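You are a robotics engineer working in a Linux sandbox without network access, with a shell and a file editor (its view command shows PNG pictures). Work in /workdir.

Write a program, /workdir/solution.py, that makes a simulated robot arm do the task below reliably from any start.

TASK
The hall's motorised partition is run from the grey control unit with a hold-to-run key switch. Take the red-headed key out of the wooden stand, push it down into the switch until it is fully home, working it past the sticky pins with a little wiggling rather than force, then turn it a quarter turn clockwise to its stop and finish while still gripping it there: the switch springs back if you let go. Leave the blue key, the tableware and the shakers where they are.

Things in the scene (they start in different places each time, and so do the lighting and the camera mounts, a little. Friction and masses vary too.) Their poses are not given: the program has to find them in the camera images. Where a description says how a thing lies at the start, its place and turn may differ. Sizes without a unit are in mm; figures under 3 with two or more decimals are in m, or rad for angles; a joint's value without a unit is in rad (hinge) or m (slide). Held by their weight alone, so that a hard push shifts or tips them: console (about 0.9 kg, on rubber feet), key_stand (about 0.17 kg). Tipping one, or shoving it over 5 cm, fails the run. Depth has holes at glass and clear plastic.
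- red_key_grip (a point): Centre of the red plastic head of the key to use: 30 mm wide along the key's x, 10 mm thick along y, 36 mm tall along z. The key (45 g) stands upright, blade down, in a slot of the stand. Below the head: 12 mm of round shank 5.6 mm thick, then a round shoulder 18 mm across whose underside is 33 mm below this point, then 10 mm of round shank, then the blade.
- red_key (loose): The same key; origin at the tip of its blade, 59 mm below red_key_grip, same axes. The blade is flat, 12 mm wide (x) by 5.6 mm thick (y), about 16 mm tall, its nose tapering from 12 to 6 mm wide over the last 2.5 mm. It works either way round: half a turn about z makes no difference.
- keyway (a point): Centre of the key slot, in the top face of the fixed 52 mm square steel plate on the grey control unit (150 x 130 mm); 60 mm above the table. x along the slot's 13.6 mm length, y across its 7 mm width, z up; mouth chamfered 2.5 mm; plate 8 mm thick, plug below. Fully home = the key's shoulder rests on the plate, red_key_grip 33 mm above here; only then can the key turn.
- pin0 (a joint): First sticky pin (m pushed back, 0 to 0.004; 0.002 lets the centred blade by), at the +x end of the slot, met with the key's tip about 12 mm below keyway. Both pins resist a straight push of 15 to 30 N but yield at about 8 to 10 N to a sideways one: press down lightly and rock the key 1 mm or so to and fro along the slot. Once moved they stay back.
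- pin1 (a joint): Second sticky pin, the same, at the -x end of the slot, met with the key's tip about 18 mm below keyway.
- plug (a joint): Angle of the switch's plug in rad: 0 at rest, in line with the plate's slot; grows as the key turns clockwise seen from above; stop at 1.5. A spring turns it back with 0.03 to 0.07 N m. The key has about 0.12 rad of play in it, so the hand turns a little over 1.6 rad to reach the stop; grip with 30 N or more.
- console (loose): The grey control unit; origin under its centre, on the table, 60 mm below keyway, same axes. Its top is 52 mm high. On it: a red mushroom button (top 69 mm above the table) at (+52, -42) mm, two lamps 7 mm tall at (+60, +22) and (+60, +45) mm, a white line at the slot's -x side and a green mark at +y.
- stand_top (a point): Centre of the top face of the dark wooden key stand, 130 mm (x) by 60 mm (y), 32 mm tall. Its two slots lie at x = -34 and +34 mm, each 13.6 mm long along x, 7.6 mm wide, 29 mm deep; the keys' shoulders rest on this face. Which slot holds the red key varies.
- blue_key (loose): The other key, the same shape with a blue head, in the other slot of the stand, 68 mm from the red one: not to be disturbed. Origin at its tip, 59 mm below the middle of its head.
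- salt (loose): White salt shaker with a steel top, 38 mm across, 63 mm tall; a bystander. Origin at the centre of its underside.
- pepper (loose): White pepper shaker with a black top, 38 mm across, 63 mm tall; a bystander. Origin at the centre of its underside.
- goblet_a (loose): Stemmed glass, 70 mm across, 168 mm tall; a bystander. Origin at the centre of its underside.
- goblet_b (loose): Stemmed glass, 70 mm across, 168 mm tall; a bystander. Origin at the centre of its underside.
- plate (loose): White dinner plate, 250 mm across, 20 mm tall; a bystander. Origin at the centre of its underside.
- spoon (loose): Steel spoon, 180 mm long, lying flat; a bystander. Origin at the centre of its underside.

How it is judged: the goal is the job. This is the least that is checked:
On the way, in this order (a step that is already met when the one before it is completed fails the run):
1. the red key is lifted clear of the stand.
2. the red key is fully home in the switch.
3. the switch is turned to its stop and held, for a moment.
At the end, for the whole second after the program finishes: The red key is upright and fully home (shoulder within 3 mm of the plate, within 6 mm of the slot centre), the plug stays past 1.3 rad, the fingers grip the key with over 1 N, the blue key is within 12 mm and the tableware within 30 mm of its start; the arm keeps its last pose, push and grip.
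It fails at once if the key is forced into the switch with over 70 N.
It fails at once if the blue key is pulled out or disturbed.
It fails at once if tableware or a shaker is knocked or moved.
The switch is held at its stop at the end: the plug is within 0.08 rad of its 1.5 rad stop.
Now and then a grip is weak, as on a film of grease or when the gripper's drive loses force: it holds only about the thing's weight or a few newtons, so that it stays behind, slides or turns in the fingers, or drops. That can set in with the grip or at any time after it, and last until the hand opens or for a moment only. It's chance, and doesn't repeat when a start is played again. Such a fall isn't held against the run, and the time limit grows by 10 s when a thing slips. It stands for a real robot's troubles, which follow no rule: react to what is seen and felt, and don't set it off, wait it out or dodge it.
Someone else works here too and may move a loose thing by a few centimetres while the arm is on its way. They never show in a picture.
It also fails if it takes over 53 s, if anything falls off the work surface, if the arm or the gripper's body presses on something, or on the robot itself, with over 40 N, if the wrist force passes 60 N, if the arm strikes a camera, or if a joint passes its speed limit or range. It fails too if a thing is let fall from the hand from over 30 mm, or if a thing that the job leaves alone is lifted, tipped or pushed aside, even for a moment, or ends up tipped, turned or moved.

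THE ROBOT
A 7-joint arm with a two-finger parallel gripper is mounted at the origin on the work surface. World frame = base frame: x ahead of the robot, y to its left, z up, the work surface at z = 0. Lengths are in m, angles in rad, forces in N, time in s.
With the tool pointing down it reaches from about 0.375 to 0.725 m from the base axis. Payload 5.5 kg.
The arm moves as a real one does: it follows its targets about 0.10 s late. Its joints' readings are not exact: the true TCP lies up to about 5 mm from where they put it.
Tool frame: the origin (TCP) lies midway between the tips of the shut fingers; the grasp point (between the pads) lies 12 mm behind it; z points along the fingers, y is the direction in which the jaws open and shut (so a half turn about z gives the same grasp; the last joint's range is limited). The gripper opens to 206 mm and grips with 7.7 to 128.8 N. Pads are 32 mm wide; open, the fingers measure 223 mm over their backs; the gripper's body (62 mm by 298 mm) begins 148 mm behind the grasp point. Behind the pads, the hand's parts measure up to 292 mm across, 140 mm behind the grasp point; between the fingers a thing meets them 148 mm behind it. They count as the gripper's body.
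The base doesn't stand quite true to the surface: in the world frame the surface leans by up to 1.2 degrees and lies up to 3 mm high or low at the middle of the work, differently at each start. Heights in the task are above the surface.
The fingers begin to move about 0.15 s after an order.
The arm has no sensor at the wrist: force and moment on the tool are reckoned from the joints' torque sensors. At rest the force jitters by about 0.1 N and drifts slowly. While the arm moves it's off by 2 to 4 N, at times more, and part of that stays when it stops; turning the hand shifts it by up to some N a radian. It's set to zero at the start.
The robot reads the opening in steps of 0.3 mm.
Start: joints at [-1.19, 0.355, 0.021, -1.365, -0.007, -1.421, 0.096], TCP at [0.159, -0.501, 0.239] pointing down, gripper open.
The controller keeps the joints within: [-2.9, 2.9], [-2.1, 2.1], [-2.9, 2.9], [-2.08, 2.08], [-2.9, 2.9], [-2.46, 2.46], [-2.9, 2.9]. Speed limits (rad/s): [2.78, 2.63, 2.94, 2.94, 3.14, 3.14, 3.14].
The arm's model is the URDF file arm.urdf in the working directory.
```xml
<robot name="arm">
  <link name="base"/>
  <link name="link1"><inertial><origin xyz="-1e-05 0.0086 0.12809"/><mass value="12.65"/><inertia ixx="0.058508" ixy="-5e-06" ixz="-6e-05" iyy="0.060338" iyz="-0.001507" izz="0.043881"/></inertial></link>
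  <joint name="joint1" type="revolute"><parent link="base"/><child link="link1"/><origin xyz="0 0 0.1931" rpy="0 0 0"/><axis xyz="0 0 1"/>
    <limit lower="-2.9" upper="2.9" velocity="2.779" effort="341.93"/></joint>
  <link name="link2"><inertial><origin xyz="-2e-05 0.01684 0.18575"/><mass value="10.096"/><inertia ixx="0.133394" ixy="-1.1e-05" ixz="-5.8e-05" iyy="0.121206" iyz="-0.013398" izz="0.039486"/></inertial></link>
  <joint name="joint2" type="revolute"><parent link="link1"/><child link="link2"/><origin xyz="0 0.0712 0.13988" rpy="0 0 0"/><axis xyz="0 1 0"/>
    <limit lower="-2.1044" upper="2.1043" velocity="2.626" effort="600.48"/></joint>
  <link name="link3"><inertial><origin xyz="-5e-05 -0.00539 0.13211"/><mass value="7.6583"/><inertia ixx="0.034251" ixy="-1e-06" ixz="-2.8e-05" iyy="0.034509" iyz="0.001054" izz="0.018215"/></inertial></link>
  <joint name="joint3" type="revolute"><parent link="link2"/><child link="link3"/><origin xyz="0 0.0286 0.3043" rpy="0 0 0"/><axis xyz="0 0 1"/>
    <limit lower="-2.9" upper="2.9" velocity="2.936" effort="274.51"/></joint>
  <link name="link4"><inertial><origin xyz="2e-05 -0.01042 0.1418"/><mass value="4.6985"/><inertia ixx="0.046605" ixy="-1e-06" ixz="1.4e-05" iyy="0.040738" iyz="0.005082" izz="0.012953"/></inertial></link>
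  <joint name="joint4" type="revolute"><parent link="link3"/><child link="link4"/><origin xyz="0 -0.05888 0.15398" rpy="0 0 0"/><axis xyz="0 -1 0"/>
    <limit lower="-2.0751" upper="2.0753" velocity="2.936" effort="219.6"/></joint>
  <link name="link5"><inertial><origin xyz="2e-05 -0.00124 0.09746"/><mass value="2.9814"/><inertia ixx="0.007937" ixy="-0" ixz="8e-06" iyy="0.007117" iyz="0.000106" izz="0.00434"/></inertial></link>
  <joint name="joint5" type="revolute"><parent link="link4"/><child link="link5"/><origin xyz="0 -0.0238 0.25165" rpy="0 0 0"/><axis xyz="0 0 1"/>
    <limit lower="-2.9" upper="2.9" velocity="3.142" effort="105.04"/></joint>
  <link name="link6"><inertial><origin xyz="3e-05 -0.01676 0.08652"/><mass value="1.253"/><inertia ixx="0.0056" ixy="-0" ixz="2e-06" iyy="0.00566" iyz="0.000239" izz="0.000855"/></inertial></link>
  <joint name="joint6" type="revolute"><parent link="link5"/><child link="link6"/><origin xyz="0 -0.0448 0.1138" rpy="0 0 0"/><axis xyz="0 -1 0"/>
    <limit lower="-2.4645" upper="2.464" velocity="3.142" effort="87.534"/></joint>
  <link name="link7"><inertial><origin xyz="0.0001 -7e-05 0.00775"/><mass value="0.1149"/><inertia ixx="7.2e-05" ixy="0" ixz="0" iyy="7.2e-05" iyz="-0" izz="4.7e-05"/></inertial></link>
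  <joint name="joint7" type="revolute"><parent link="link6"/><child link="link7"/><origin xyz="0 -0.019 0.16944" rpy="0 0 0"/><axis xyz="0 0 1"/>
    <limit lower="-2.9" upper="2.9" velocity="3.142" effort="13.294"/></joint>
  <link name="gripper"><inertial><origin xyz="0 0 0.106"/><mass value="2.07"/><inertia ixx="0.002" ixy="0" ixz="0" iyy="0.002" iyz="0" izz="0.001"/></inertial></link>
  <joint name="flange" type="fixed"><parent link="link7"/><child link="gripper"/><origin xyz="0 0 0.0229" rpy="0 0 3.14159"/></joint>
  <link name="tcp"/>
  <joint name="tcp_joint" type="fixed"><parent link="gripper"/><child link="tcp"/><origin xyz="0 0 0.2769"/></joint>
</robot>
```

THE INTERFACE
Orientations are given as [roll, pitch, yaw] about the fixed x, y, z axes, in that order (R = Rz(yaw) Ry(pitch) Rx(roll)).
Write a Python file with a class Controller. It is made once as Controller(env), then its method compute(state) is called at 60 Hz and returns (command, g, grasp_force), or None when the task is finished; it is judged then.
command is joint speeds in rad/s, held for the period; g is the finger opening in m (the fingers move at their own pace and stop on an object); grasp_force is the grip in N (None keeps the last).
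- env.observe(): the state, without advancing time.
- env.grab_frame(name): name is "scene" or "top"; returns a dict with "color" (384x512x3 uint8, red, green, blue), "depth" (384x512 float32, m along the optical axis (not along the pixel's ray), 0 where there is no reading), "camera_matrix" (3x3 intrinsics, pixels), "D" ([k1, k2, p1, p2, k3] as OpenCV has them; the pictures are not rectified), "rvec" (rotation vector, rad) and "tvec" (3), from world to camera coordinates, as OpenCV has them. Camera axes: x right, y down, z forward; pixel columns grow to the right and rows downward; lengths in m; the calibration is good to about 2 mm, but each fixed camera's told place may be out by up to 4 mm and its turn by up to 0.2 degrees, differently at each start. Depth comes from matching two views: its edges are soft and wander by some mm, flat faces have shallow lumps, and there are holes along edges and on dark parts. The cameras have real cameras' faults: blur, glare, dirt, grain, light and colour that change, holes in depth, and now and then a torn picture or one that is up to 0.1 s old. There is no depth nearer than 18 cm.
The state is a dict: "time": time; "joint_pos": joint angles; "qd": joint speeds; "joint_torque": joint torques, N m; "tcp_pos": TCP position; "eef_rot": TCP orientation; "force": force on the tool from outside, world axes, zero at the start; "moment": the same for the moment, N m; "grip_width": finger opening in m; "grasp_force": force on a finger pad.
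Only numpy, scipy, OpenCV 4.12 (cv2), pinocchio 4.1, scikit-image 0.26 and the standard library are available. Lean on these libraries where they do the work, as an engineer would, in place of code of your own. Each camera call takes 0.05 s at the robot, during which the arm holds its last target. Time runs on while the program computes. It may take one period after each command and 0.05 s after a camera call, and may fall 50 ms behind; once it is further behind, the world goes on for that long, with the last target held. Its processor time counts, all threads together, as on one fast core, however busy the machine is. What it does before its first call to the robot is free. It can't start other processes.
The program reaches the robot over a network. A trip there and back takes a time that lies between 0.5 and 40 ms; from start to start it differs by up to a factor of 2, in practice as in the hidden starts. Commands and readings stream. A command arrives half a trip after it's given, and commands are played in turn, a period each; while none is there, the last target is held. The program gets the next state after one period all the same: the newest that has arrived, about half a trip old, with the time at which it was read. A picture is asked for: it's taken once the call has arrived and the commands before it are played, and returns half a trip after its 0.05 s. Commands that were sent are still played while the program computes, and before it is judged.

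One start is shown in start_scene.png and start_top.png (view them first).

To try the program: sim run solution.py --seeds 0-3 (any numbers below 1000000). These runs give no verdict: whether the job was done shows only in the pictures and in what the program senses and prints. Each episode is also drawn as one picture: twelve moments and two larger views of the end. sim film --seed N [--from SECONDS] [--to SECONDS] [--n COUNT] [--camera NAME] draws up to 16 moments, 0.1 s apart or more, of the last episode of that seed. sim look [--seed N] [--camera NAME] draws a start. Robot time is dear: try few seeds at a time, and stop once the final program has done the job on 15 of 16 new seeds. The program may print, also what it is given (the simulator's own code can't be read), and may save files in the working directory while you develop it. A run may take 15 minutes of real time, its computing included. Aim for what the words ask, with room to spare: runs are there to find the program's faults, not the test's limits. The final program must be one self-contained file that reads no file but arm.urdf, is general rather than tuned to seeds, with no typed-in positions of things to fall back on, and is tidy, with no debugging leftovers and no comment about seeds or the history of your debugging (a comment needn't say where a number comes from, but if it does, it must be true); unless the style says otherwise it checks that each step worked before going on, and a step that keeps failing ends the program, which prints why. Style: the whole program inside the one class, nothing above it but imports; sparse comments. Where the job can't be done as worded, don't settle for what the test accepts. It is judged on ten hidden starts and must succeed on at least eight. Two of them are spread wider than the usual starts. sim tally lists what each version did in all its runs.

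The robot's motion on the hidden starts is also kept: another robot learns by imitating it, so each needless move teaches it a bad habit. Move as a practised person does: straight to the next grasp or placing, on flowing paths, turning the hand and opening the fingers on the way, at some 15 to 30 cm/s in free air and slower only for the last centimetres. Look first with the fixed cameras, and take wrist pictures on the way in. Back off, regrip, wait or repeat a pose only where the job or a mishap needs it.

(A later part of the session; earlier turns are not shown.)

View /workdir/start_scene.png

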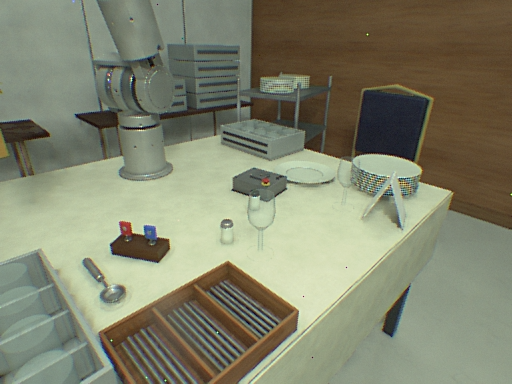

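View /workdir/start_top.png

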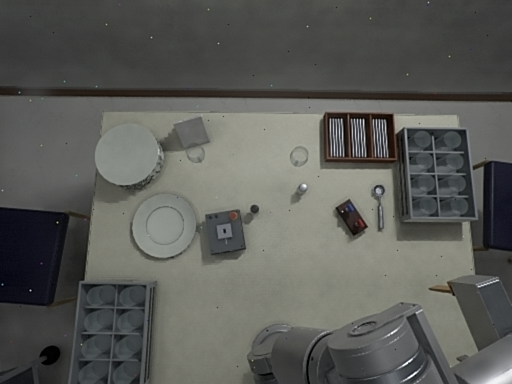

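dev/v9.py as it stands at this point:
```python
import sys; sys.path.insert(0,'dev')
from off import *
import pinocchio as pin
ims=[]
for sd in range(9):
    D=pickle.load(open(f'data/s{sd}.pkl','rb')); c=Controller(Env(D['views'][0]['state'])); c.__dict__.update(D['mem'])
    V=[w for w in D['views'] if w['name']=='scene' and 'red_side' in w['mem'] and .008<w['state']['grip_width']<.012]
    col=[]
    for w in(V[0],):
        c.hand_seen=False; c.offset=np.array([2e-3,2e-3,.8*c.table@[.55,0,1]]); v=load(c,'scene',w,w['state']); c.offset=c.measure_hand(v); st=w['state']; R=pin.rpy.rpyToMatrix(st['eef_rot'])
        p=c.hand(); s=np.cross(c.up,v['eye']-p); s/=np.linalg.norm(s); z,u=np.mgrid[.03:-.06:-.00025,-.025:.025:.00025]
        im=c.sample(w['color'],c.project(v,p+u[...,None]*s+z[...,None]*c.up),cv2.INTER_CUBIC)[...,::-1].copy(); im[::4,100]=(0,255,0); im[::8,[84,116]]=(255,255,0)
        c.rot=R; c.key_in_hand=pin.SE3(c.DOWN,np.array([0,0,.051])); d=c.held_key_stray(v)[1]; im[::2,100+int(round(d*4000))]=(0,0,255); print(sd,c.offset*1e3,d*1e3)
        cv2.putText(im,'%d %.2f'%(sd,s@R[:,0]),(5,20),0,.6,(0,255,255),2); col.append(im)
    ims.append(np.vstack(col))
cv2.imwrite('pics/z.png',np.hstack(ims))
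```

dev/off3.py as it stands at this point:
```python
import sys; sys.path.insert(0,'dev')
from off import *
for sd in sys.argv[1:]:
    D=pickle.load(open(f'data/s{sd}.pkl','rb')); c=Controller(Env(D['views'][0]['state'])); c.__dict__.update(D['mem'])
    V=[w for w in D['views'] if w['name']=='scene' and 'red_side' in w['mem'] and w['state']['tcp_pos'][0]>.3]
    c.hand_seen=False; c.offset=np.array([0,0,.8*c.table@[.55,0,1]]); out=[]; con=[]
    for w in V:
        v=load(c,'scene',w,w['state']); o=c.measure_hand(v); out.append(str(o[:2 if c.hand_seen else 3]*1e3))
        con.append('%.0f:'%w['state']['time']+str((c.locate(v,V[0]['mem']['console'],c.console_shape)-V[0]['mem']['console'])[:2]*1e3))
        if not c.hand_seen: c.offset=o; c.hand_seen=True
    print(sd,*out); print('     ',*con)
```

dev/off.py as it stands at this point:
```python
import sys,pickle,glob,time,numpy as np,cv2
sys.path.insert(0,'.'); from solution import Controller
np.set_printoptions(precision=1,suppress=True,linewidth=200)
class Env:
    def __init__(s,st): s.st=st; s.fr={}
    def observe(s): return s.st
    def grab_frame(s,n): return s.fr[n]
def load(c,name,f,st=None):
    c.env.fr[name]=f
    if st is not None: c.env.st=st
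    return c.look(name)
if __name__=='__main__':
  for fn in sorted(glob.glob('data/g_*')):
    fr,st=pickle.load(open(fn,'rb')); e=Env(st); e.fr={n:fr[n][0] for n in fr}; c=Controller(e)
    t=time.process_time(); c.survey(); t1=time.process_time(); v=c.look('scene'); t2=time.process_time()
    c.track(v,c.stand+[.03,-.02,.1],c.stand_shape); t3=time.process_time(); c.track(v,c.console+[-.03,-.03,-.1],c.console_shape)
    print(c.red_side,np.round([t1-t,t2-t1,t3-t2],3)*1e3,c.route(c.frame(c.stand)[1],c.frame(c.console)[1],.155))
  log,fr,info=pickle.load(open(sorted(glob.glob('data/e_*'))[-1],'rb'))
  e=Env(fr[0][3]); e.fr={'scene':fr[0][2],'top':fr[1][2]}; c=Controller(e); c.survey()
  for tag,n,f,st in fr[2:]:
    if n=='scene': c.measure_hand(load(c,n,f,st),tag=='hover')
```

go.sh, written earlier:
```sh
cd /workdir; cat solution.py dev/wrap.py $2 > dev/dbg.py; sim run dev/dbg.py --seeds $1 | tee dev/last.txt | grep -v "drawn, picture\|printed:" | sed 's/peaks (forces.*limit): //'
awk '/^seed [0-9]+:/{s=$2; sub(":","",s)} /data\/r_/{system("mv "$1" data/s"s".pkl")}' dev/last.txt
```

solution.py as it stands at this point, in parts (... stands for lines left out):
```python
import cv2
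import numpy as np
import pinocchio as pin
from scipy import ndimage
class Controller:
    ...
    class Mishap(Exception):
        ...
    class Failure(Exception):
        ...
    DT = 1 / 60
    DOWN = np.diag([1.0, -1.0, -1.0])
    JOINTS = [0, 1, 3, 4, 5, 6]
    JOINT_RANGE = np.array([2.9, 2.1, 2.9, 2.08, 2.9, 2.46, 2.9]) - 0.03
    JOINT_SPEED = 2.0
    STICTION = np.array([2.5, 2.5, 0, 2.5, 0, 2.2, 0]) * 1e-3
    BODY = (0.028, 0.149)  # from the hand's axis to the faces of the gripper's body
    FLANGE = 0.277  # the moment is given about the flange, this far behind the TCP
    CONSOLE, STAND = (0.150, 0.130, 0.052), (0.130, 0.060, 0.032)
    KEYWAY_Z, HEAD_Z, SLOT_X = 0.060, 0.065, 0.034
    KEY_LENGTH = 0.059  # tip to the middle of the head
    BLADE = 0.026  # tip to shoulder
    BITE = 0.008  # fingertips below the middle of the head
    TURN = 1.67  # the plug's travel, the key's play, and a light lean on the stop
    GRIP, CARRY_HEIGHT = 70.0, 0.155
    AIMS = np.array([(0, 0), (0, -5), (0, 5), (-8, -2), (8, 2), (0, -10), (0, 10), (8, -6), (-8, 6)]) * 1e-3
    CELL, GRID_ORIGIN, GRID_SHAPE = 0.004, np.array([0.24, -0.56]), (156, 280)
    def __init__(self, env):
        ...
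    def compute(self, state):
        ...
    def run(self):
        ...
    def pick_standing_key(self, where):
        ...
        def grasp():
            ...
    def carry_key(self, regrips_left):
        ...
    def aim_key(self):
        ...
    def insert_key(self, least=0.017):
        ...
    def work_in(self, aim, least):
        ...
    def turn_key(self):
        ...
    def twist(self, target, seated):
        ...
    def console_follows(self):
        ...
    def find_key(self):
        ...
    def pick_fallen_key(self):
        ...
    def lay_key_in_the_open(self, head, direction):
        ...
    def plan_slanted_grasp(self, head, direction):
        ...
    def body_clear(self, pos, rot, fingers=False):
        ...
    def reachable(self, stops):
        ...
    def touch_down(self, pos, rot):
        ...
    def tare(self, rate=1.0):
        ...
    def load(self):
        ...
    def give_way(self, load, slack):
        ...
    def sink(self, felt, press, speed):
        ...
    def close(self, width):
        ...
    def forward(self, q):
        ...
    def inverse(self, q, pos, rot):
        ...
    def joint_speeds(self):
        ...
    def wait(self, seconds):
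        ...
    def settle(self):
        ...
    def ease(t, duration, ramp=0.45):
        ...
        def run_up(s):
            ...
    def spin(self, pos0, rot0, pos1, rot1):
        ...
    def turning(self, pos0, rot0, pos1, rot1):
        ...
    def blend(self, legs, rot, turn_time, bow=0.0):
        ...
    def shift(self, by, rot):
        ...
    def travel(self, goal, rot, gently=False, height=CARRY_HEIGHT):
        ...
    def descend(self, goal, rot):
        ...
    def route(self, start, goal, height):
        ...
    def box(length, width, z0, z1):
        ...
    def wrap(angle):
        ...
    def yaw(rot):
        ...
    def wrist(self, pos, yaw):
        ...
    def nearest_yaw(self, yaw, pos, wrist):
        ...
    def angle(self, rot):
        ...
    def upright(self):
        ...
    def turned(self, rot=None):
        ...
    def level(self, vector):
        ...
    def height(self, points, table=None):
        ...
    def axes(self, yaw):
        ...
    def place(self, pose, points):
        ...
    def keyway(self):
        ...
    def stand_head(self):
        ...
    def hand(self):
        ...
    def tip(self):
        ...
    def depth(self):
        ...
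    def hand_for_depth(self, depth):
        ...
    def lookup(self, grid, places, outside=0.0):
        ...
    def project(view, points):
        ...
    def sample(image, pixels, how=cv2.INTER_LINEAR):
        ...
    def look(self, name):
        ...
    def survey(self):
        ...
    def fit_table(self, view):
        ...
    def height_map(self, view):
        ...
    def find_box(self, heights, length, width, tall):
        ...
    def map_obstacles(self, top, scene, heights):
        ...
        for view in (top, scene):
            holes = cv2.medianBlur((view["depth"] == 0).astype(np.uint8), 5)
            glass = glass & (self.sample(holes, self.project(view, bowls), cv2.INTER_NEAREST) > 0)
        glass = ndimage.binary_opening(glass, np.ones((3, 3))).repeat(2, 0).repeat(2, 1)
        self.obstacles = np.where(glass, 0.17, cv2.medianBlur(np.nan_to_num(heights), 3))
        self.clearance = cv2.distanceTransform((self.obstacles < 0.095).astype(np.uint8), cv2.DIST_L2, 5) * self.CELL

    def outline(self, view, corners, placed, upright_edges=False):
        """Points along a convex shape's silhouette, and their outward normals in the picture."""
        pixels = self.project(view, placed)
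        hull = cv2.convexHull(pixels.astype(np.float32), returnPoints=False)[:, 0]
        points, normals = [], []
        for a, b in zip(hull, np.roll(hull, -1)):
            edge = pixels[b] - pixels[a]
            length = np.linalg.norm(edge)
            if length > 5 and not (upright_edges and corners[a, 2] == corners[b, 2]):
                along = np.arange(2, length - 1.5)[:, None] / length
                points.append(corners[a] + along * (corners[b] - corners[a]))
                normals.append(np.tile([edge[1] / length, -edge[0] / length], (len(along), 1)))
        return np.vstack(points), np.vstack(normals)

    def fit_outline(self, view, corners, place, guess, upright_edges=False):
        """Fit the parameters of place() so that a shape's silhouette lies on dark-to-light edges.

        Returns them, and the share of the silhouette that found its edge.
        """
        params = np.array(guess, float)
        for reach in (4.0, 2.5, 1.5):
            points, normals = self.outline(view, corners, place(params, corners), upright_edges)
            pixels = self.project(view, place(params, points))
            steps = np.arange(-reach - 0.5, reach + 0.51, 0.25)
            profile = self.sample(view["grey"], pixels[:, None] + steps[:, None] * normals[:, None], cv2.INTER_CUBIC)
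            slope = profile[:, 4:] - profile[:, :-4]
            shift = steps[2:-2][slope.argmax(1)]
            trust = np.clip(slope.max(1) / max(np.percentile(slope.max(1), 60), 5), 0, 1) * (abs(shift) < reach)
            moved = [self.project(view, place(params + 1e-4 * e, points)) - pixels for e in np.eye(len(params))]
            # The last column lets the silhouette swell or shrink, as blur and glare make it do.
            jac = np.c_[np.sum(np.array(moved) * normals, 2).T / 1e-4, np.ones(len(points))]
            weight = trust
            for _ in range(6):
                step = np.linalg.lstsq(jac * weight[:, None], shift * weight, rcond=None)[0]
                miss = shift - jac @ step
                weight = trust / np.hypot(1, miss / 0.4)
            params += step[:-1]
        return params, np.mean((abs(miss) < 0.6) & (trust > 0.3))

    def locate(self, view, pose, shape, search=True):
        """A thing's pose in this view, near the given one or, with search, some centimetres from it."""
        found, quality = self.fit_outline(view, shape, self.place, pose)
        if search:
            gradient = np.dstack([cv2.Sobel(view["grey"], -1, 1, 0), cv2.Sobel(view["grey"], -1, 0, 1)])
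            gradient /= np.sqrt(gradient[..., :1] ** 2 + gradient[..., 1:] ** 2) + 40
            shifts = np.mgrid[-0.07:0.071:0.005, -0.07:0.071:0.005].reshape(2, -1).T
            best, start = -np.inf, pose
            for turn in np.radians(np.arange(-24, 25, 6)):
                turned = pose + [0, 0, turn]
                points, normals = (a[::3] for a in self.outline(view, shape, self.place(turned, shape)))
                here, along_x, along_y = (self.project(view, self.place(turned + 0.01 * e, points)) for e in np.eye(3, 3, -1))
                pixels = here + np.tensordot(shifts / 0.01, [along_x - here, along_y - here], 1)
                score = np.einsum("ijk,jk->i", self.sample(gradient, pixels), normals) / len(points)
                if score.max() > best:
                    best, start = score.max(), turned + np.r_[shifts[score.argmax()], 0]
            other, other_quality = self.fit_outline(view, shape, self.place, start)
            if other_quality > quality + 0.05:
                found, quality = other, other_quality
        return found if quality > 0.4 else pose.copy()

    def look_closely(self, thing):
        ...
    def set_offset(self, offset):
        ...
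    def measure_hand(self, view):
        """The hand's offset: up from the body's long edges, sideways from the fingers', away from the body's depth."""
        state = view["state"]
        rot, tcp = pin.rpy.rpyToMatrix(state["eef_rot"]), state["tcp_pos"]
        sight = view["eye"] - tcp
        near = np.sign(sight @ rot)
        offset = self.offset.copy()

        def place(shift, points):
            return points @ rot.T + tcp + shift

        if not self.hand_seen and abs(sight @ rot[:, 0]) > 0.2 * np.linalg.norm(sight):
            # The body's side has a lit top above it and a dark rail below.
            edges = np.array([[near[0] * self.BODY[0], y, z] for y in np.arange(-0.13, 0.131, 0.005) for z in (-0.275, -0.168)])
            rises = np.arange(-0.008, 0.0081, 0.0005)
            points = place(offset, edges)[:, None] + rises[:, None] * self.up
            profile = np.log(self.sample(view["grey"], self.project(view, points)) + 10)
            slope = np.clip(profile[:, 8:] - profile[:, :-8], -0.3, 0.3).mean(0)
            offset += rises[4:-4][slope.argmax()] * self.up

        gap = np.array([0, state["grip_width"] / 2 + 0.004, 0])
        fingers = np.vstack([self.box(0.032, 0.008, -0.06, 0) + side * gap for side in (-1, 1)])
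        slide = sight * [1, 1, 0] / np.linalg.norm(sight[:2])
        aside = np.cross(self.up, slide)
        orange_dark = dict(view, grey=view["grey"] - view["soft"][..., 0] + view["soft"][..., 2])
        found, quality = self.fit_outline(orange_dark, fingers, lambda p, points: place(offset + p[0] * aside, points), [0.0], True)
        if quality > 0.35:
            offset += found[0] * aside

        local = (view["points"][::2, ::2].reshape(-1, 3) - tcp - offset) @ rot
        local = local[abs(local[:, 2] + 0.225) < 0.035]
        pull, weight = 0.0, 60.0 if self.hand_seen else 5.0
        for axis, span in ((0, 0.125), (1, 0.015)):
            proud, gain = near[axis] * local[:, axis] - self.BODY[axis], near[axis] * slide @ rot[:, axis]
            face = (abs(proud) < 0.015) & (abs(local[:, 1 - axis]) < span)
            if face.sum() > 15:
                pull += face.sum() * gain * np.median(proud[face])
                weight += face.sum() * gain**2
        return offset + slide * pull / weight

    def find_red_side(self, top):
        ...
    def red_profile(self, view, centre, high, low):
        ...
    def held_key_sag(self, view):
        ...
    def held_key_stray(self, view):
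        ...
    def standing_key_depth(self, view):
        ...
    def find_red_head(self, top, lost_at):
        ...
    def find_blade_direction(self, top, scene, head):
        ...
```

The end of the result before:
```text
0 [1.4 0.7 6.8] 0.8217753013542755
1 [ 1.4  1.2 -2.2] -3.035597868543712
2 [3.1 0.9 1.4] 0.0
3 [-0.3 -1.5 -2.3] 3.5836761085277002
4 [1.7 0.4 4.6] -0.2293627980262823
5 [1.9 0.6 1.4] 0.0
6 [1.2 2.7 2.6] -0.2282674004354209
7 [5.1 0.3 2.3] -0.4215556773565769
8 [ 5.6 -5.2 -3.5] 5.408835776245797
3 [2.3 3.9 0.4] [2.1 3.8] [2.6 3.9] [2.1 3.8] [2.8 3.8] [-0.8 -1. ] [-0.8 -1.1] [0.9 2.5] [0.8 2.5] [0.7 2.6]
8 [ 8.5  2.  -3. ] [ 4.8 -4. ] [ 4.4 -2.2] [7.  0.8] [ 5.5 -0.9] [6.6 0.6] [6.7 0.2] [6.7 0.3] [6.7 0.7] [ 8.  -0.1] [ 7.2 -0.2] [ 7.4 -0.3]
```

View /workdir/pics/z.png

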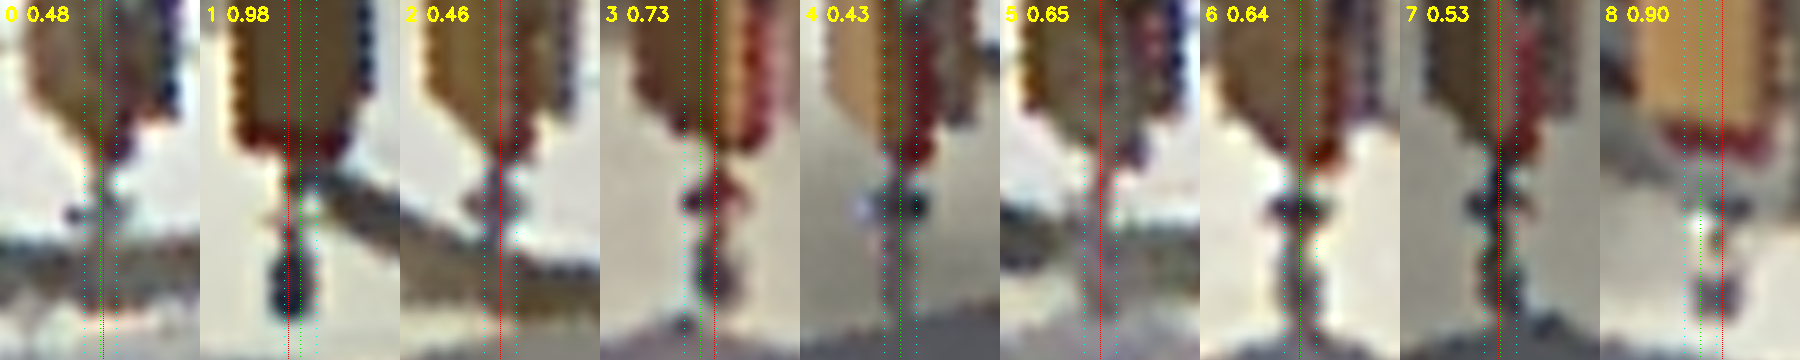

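```bash
cd /workdir; python - <<'E'
exec(open('dev/ed.py').read())
a=s.index("        gap = np.array([0, state"); b=s.index("        local = (view")
s=s[:a]+'''        slide = sight * [1, 1, 0] / np.linalg.norm(sight[:2])
        aside = np.cross(self.up, slide)
        corner = rot @ (np.sign(aside @ rot) * [0.016, state["grip_width"] / 2 + 0.008, 0])
        shifts = np.arange(-0.011, 0.0111, 0.0005)
        score = 0.0
        for side in (-1, 1):
            edge = place(offset, np.arange(-0.05, -0.004, 0.002)[:, None] * [0, 0, 1]) + side * corner
            colour = self.sample(view["soft"], self.project(view, edge[:, None] + shifts[:, None] * aside))
            unlike_finger = colour @ [-1, 0.6, 1.4]  # the fingers are darker or more orange than what is behind them
            score = score + np.tanh(side * (unlike_finger[:, 8:] - unlike_finger[:, :-8]) / 60).mean(0)
        offset += np.average(shifts[4:-4], weights=np.maximum(score - score.max() + 0.15, 0)) * aside

'''+s[b:]
rep("placed, upright_edges=False)","placed)"); rep(" and not (upright_edges and corners[a, 2] == corners[b, 2])","")
a=s.index("    def fit_outline"); b=s.index("    def locate")
s=s[:a]+'''    def fit_pose(self, view, shape, guess):
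        """The pose that puts a shape's silhouette on dark-to-light edges, and the share of it that found one."""
        pose = guess.copy()
        for reach in (4.0, 2.5, 1.5):
            points, normals = self.outline(view, shape, pose)
            pixels = self.project(view, self.place(pose, points))
            steps = np.arange(-reach - 0.5, reach + 0.51, 0.25)
            profile = self.sample(view["grey"], pixels[:, None] + steps[:, None] * normals[:, None], cv2.INTER_CUBIC)
            slope = profile[:, 4:] - profile[:, :-4]
            shift = steps[2:-2][slope.argmax(1)]
            trust = np.clip(slope.max(1) / max(np.percentile(slope.max(1), 60), 5), 0, 1) * (abs(shift) < reach)
            moved = [self.project(view, self.place(pose + 1e-4 * e, points)) - pixels for e in np.eye(3)]
            # The last column lets the silhouette swell or shrink, as blur and glare make it do.
            jac = np.c_[np.sum(np.array(moved) * normals, 2).T / 1e-4, np.ones(len(points))]
            weight = trust
            for _ in range(6):
                step = np.linalg.lstsq(jac * weight[:, None], shift * weight, rcond=None)[0]
                miss = shift - jac @ step
                weight = trust / np.hypot(1, miss / 0.4)
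            pose += np.clip(step[:3], [-0.03, -0.03, -0.2], [0.03, 0.03, 0.2])
        return pose, np.mean((abs(miss) < 0.6) & (trust > 0.3))

'''+s[b:]
rep("def outline(self, view, corners, placed)","def outline(self, view, corners, pose)"); rep("pixels = self.project(view, placed)","pixels = self.project(view, self.place(pose, corners))")
rep("self.outline(view, shape, self.place(turned, shape))","self.outline(view, shape, turned)")
import re
s=re.sub(r"fit_outline\((\w+), shape, self.place, ",r"fit_pose(\1, shape, ",s)
save()
E
python dev/v9.py; python dev/off3.py 0 1 2 3 4 5 6 7 8 | grep -v :
```

View /workdir/pics/z.png

```text
0 [1.3 0.4 6.8] 1.0568472858619513
1 [ 1.1  1.1 -2.1] -2.747846617852799
2 [3.  0.7 1.4] 0.0
3 [-0.5 -4.3 -2.3] 5.213935758717751
4 [1.8 0.6 4.6] -0.38820148995746007
5 [1.9 0.5 1.4] 0.0
6 [1.1 2.3 2.6] 0.052464136257139554
7 [5.2 0.5 2.3] -0.5570810862192667
8 [ 5.7 -4.9 -3.5] 5.109011141697975
0 [2.2 1.9 5.8] [1.2 0.5] [1.4 1.6] [1.8 1.5]
1 [ 5.4  1.4 -2.2] [1.7 0.4] [2.  0.4] [3.6 0.8] [ 3.9 -0.4] [ 3.9 -0.5]
2 [5.8 3.2 1. ] [3.  0.7] [2.7 1.2] [2.9 1. ]
3 [2.5 4.5 0.4] [2.3 4.4] [2.8 4.4] [2.4 4.4] [3.  4.4] [-1.2 -3.1] [-1.3 -3.3] [1.  2.8] [0.7 2.6] [0.6 2.7]
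4 [4.3 2.4 4.1] [3.8 1.5] [4.8 1.4] [1.8 0.6] [2.1 0.9] [1.9 1. ]
5 [5.5 2.4 1.5] [2.  0.4] [2.5 1.5] [2.  0.5] [2.  0.4]
6 [4.4 3.  1.6] [1.3 2. ] [3.  1.8] [2.4 1.7] [2.5 1.6]
7 [5.8 1.9 0.3] [5.2 0.5] [5.6 0.9] [5.9 0.5]
8 [ 8.5  2.2 -3. ] [ 4.8 -3.9] [5.8 0.1] [ 5.8 -1.4] [6.3 0.6] [ 5.9 -0.7] [ 6.  -1.4] [ 5.8 -1.6] [ 5.9 -0.8] [8.2 0.8] [ 7.  -0.3] [ 7.1 -0.4]
```

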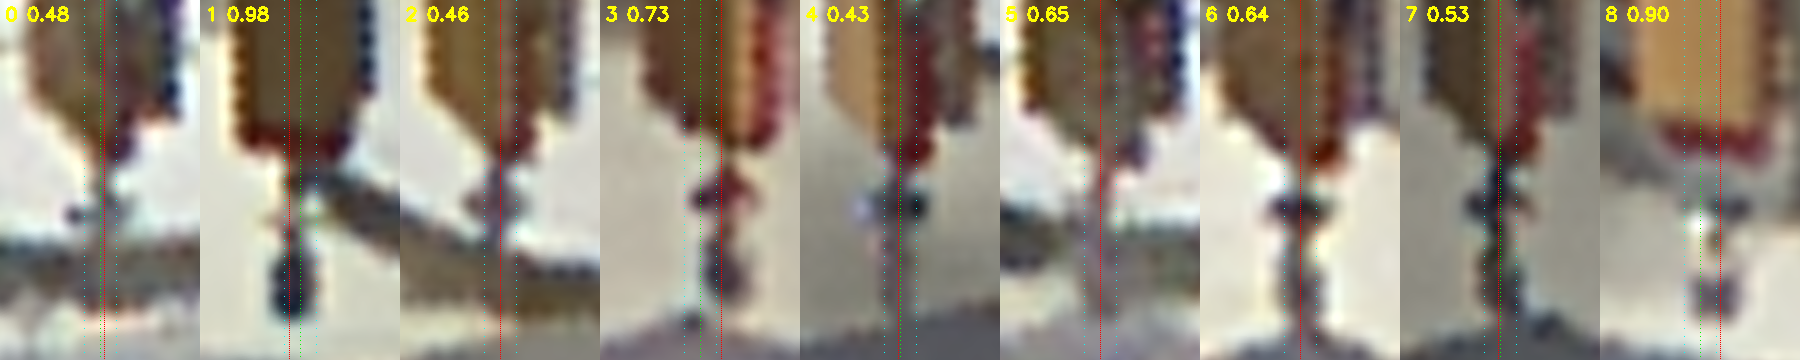

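```bash
cd /workdir; cat > dev/v10.py <<'E'
import sys; sys.path.insert(0,'dev')
from off import *
import pinocchio as pin
ims=[]
for sd,o in((3,[1.5,3.5,0]),(8,[8,1,-3]),(6,[1.2,2.3,2]),(7,[5.2,.5,2])):
    D=pickle.load(open(f'data/s{sd}.pkl','rb')); c=Controller(Env(D['views'][0]['state'])); c.__dict__.update(D['mem'])
    w=[w for w in D['views'] if w['name']=='scene' and 'red_side' in w['mem'] and .008<w['state']['grip_width']<.012][0]
    v=load(c,'scene',w,w['state']); c.offset=np.array(o)*1e-3; R=pin.rpy.rpyToMatrix(w['state']['eef_rot'])
    p=c.hand(); s=np.cross(c.up,v['eye']-p); s/=np.linalg.norm(s); z,u=np.mgrid[.08:-.05:-.0004,-.04:.04:.0004]; hw=abs(s@R)@[.016,.013,0]
    col=c.sample(v['soft'],c.project(v,p+u[...,None]*s+z[...,None]*c.up)); f=col@[-1,.6,1.4]
    a=np.vstack([col[...,::-1].astype(np.uint8),cv2.applyColorMap(np.clip(f+60,0,255).astype(np.uint8),cv2.COLORMAP_TURBO)]); a[::4,[100-int(hw*2500),100,100+int(hw*2500)]]=(255,255,255); ims.append(a)
cv2.imwrite('pics/z.png',cv2.resize(np.hstack(ims),None,fx=1.8,fy=1.8))
E
python dev/v10.py
```

View /workdir/pics/z.png

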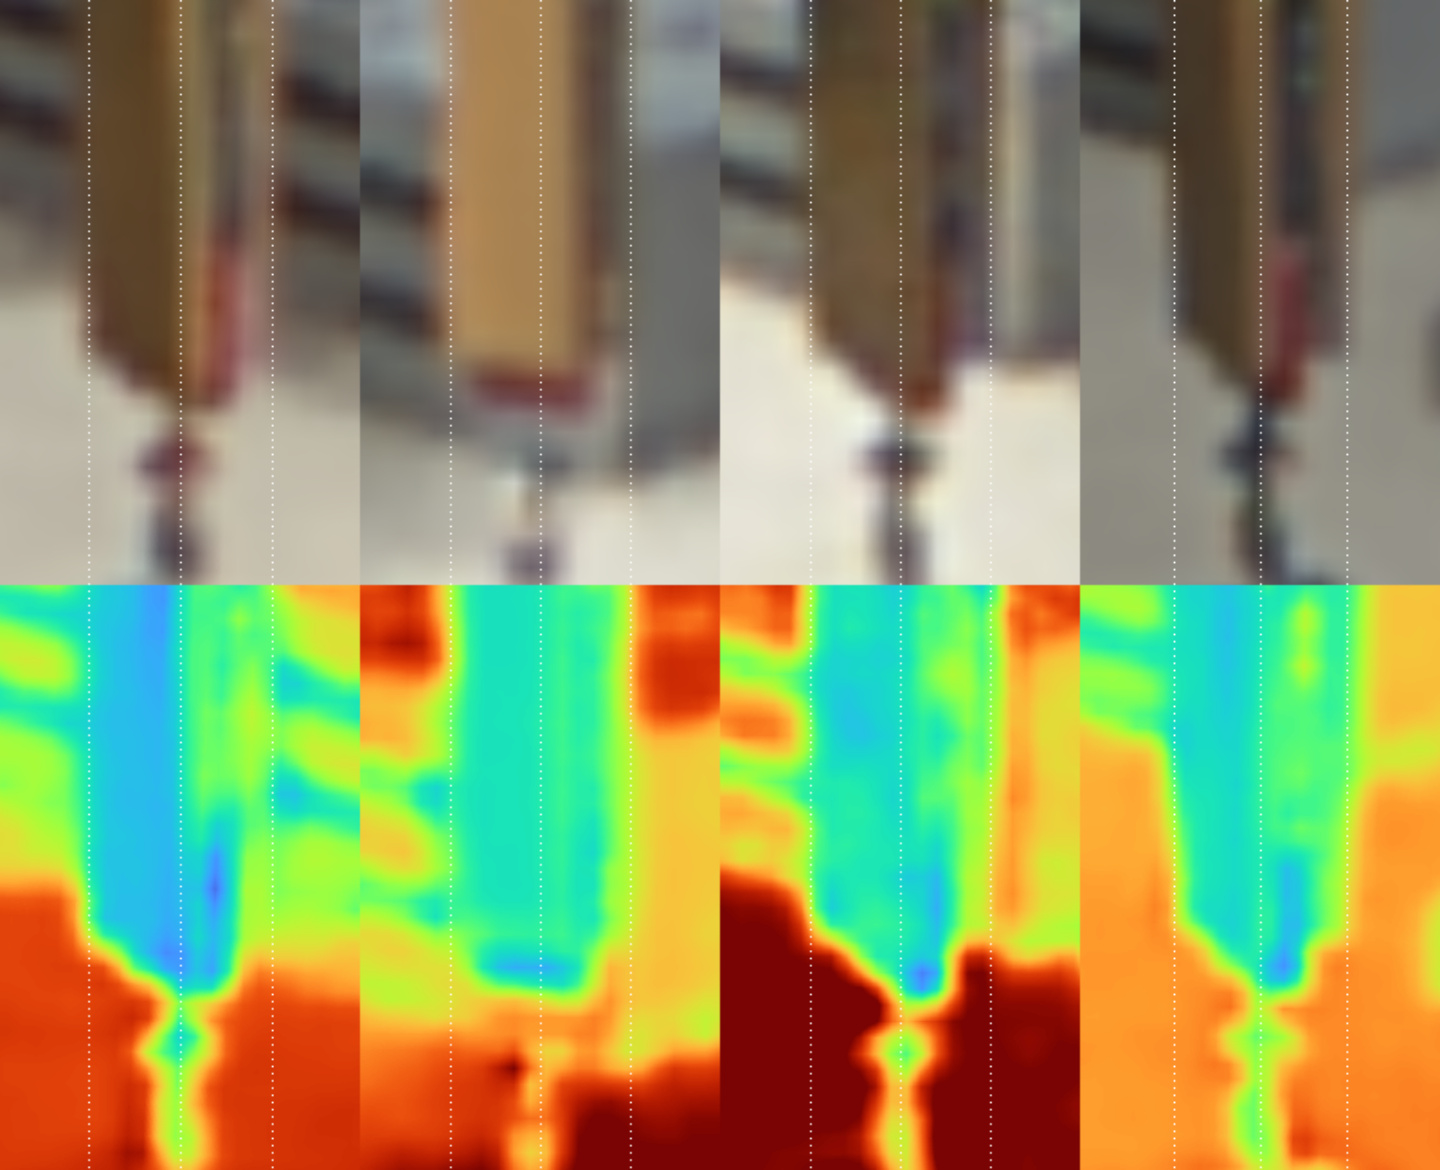

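```bash
cd /workdir; python - <<'E'
exec(open('dev/ed.py').read())
rep('''            edge = place(offset, np.arange(-0.05, -0.004, 0.002)[:, None] * [0, 0, 1]) + side * corner
''','''            nearer = side * corner @ rot[:, 1] * near[1] > 0  # the farther finger may show only a sliver
            edge = place(offset, np.arange(-0.06, -0.004 if nearer else -0.028, 0.002)[:, None] * [0, 0, 1]) + side * corner
''')
rep("score = score + np.tanh(side * (unlike_finger[:, 8:] - unlike_finger[:, :-8]) / 60).mean(0)","rise = side * (unlike_finger[:, 8:] - unlike_finger[:, :-8])\n            score = score + np.tanh(rise / 80).mean(0) * (1 if nearer else 0.6)")
rep("score.max() + 0.15","score.max() + 0.1")
save()
E
python dev/off3.py 0 1 2 3 4 5 6 7 8 | grep -v :
cat > dev/drop.py <<'E'

Logged = Controller
class Controller(Logged):
    def compute(s, st):
        r=Logged.compute(s,st)
        if r is None: return r
        if not hasattr(s,'t_drop') and s.holding:
            a,b=s.stand_head()[:2],s.keyway()[:2]; f=(s.pos[:2]-a)@(b-a)/((b-a)@(b-a))
            if f>[.2,.45,.7,.97][int(a[0]*1e3)%4]: s.t_drop=st['time']; print('forced drop',round(f,2))
        if hasattr(s,'t_drop') and st['time']<s.t_drop+.35: return r[0],.016,r[2]
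        return r
    def pick_fallen_key(s):
        print('fallen',np.round(s.fallen[0]*1e3),round(np.degrees(s.fallen[1])),'t',s.state['time']); s.notes['fallen']=s.fallen
        s.views[-1]['fallen']=s.fallen
        yield from Logged.pick_fallen_key(s)
E
bash dev/go.sh 9-12 dev/drop.py; ls -t pics | head -4
```

```text
0 [2.2 2.1 5.8] [1.3 0.6] [1.  1.6] [1.2 1.4]
1 [ 5.5  1.5 -2.2] [1.9 0.5] [2.1 0.6] [3.9 1.4] [ 3.5 -0.5] [ 3.5 -0.6]
2 [5.9 3.4 1. ] [3.  0.8] [2.5 1.2] [2.7 0.9]
3 [2.6 4.6 0.4] [2.4 4.6] [2.9 4.5] [2.4 4.4] [3.  4.4] [-0.3  1.6] [0.  3.8] [1.  2.7] [0.7 2.6] [0.7 2.7]
4 [4.3 2.4 4.1] [3.9 1.6] [4.9 1.5] [1.6 0.2] [1.9 0.8] [1.7 0.8]
5 [5.6 2.5 1.5] [2.  0.4] [2.3 1.3] [1.9 0.5] [2.  0.4]
6 [4.4 2.8 1.6] [1.5 2.6] [2.9 1.6] [2.3 1.7] [2.4 1.5]
7 [5.8 2.1 0.3] [5.3 0.8] [5.5 0.9] [5.8 0.5]
8 [ 8.6  2.7 -3. ] [ 6.5 -0.3] [6.9 2.7] [7.5 2.2] [7.2 2.9] [6.4 0.6] [ 6.5 -0. ] [6.5 0.2] [6.5 0.8] [8.6 2.5] [ 7.3 -0.1] [ 7.3 -0.2]
seed 9: ran (13.84 s, 0.33 s of it while the program computed)
  {'wrist_N': 3.28, 'joint_speed': 0.29}
    stand [-0.1 -0.1  0. ]  [[0.6, 4.6, 1.3]]
    forced drop 0.97
    console [ 0.1 -0.4 -0.2]  [[-1.5, 3.6, 1.4]]
    sag 0.0
    stray 0.0
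    7.7 s: the key has left the fingers; gripping afresh.
    fallen [676. 272.   6.] 45 t 12.25
    Stopped: the fallen key lies where the hand cannot get at it.
    data/r_1799222472957484808.pkl
seed 10: stopped at 53.00 s: out of time (53.0 s, 0.33 s of it while the program computed)
  {'wrist_N': 41.37, 'joint_speed': 0.48}
    stand [ 0.1  0.1 -0. ]  [[6.3, 6.0, 0.9]]
    forced drop 0.97
    console [ 0.3 -0.3 -0.2]  [[4.6, 4.6, 1.0]]
    sag 0.0
    stray 0.0
    8.1 s: the key has left the fingers; gripping afresh.
    fallen [484.  67.  10.] 306 t 12.9667
    console [ 0.1 -0.   0.2]  None
    41.1 s: the key missed the slot.
    console [-0.1  0.  -0. ]  None
    45.5 s: the key missed the slot.
    console [0.  0.1 0.1]  None
seed 11: ran (12.45 s, 0.34 s of it while the program computed)
  {'wrist_N': 2.83, 'joint_speed': 0.26}
    stand [ 0.1 -0.  -0. ]  [[6.6, 0.3, 0.8]]
    forced drop 0.7
    6.9 s: the key has left the fingers; gripping afresh.
    fallen [559.  37.   6.] 258 t 10.8417
    Stopped: the fallen key lies where the hand cannot get at it.
    data/r_1799222470666441069.pkl
seed 12: stopped at 53.00 s: out of time (53.0 s, 0.92 s of it while the program computed)
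  {'wrist_N': 41.17, 'joint_speed': 0.47}
    stand [-1.1 -7.1 -8.2] MOVED [[7.7, 4.0, -3.3], [7.3, 4.1, -3.8]]
    forced drop 0.46
    7.7 s: the key has left the fingers; gripping afresh.
    fallen [452.  19.   4.] 318 t 12.0167
    console [ 0.  -0.1  0. ]  None
    39.9 s: the key missed the slot.
    console [-0.2 -0.1  0.1]  None
    44.5 s: the key missed the slot.
    console [ 0.   0.1 -0.1]  None
4 run
film_43_12.png
film_43_11.png
film_43_10.png
film_43_9.png
```

```bash
cd /workdir; cat > dev/vf.py <<'E'
import sys; sys.path.insert(0,'dev')
from off import *
ims=[]
for sd in sys.argv[1:]:
    D=pickle.load(open(f'data/s{sd}.pkl','rb')); c=Controller(Env(D['views'][0]['state'])); V=D['views']
    for i in [i for i,w in enumerate(V) if 'fallen' in w][:1]:
        c.__dict__.update(V[-1]['mem']); h,a=V[i]['fallen']; col=[]
        for w,sh in((V[i-1],c.top_shift),(V[i],0)):
            P=np.array([[-.018,-.015,0],[-.018,.015,0],[.018,.015,0],[.018,-.015,0],[.059,0,.004]])@c.axes(a).T+h-sh
            uv=c.project(w,P); o=(uv[:4].mean(0)-40).astype(int)
            im=cv2.resize(w['color'][o[1]:o[1]+80,o[0]:o[0]+80,::-1],None,fx=6,fy=6,interpolation=cv2.INTER_CUBIC)
            for q in uv: cv2.circle(im,tuple(((q-o+.5)*6).astype(int)),3,(0,255,0))
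            cv2.putText(im,sd,(5,20),0,.7,(0,255,255),2); col.append(im)
        ims.append(np.vstack(col))
cv2.imwrite('pics/z.png',np.hstack(ims))
E
python dev/vf.py 9 11; sim film --seed 12 --from 12 --to 42 --n 16; ls -t pics | head -2
```

View /workdir/pics/z.png

View /workdir/pics/film_43_10.png

```text
picture: /workdir/pics/part_0_12.png
part_0_12.png
z.png
```

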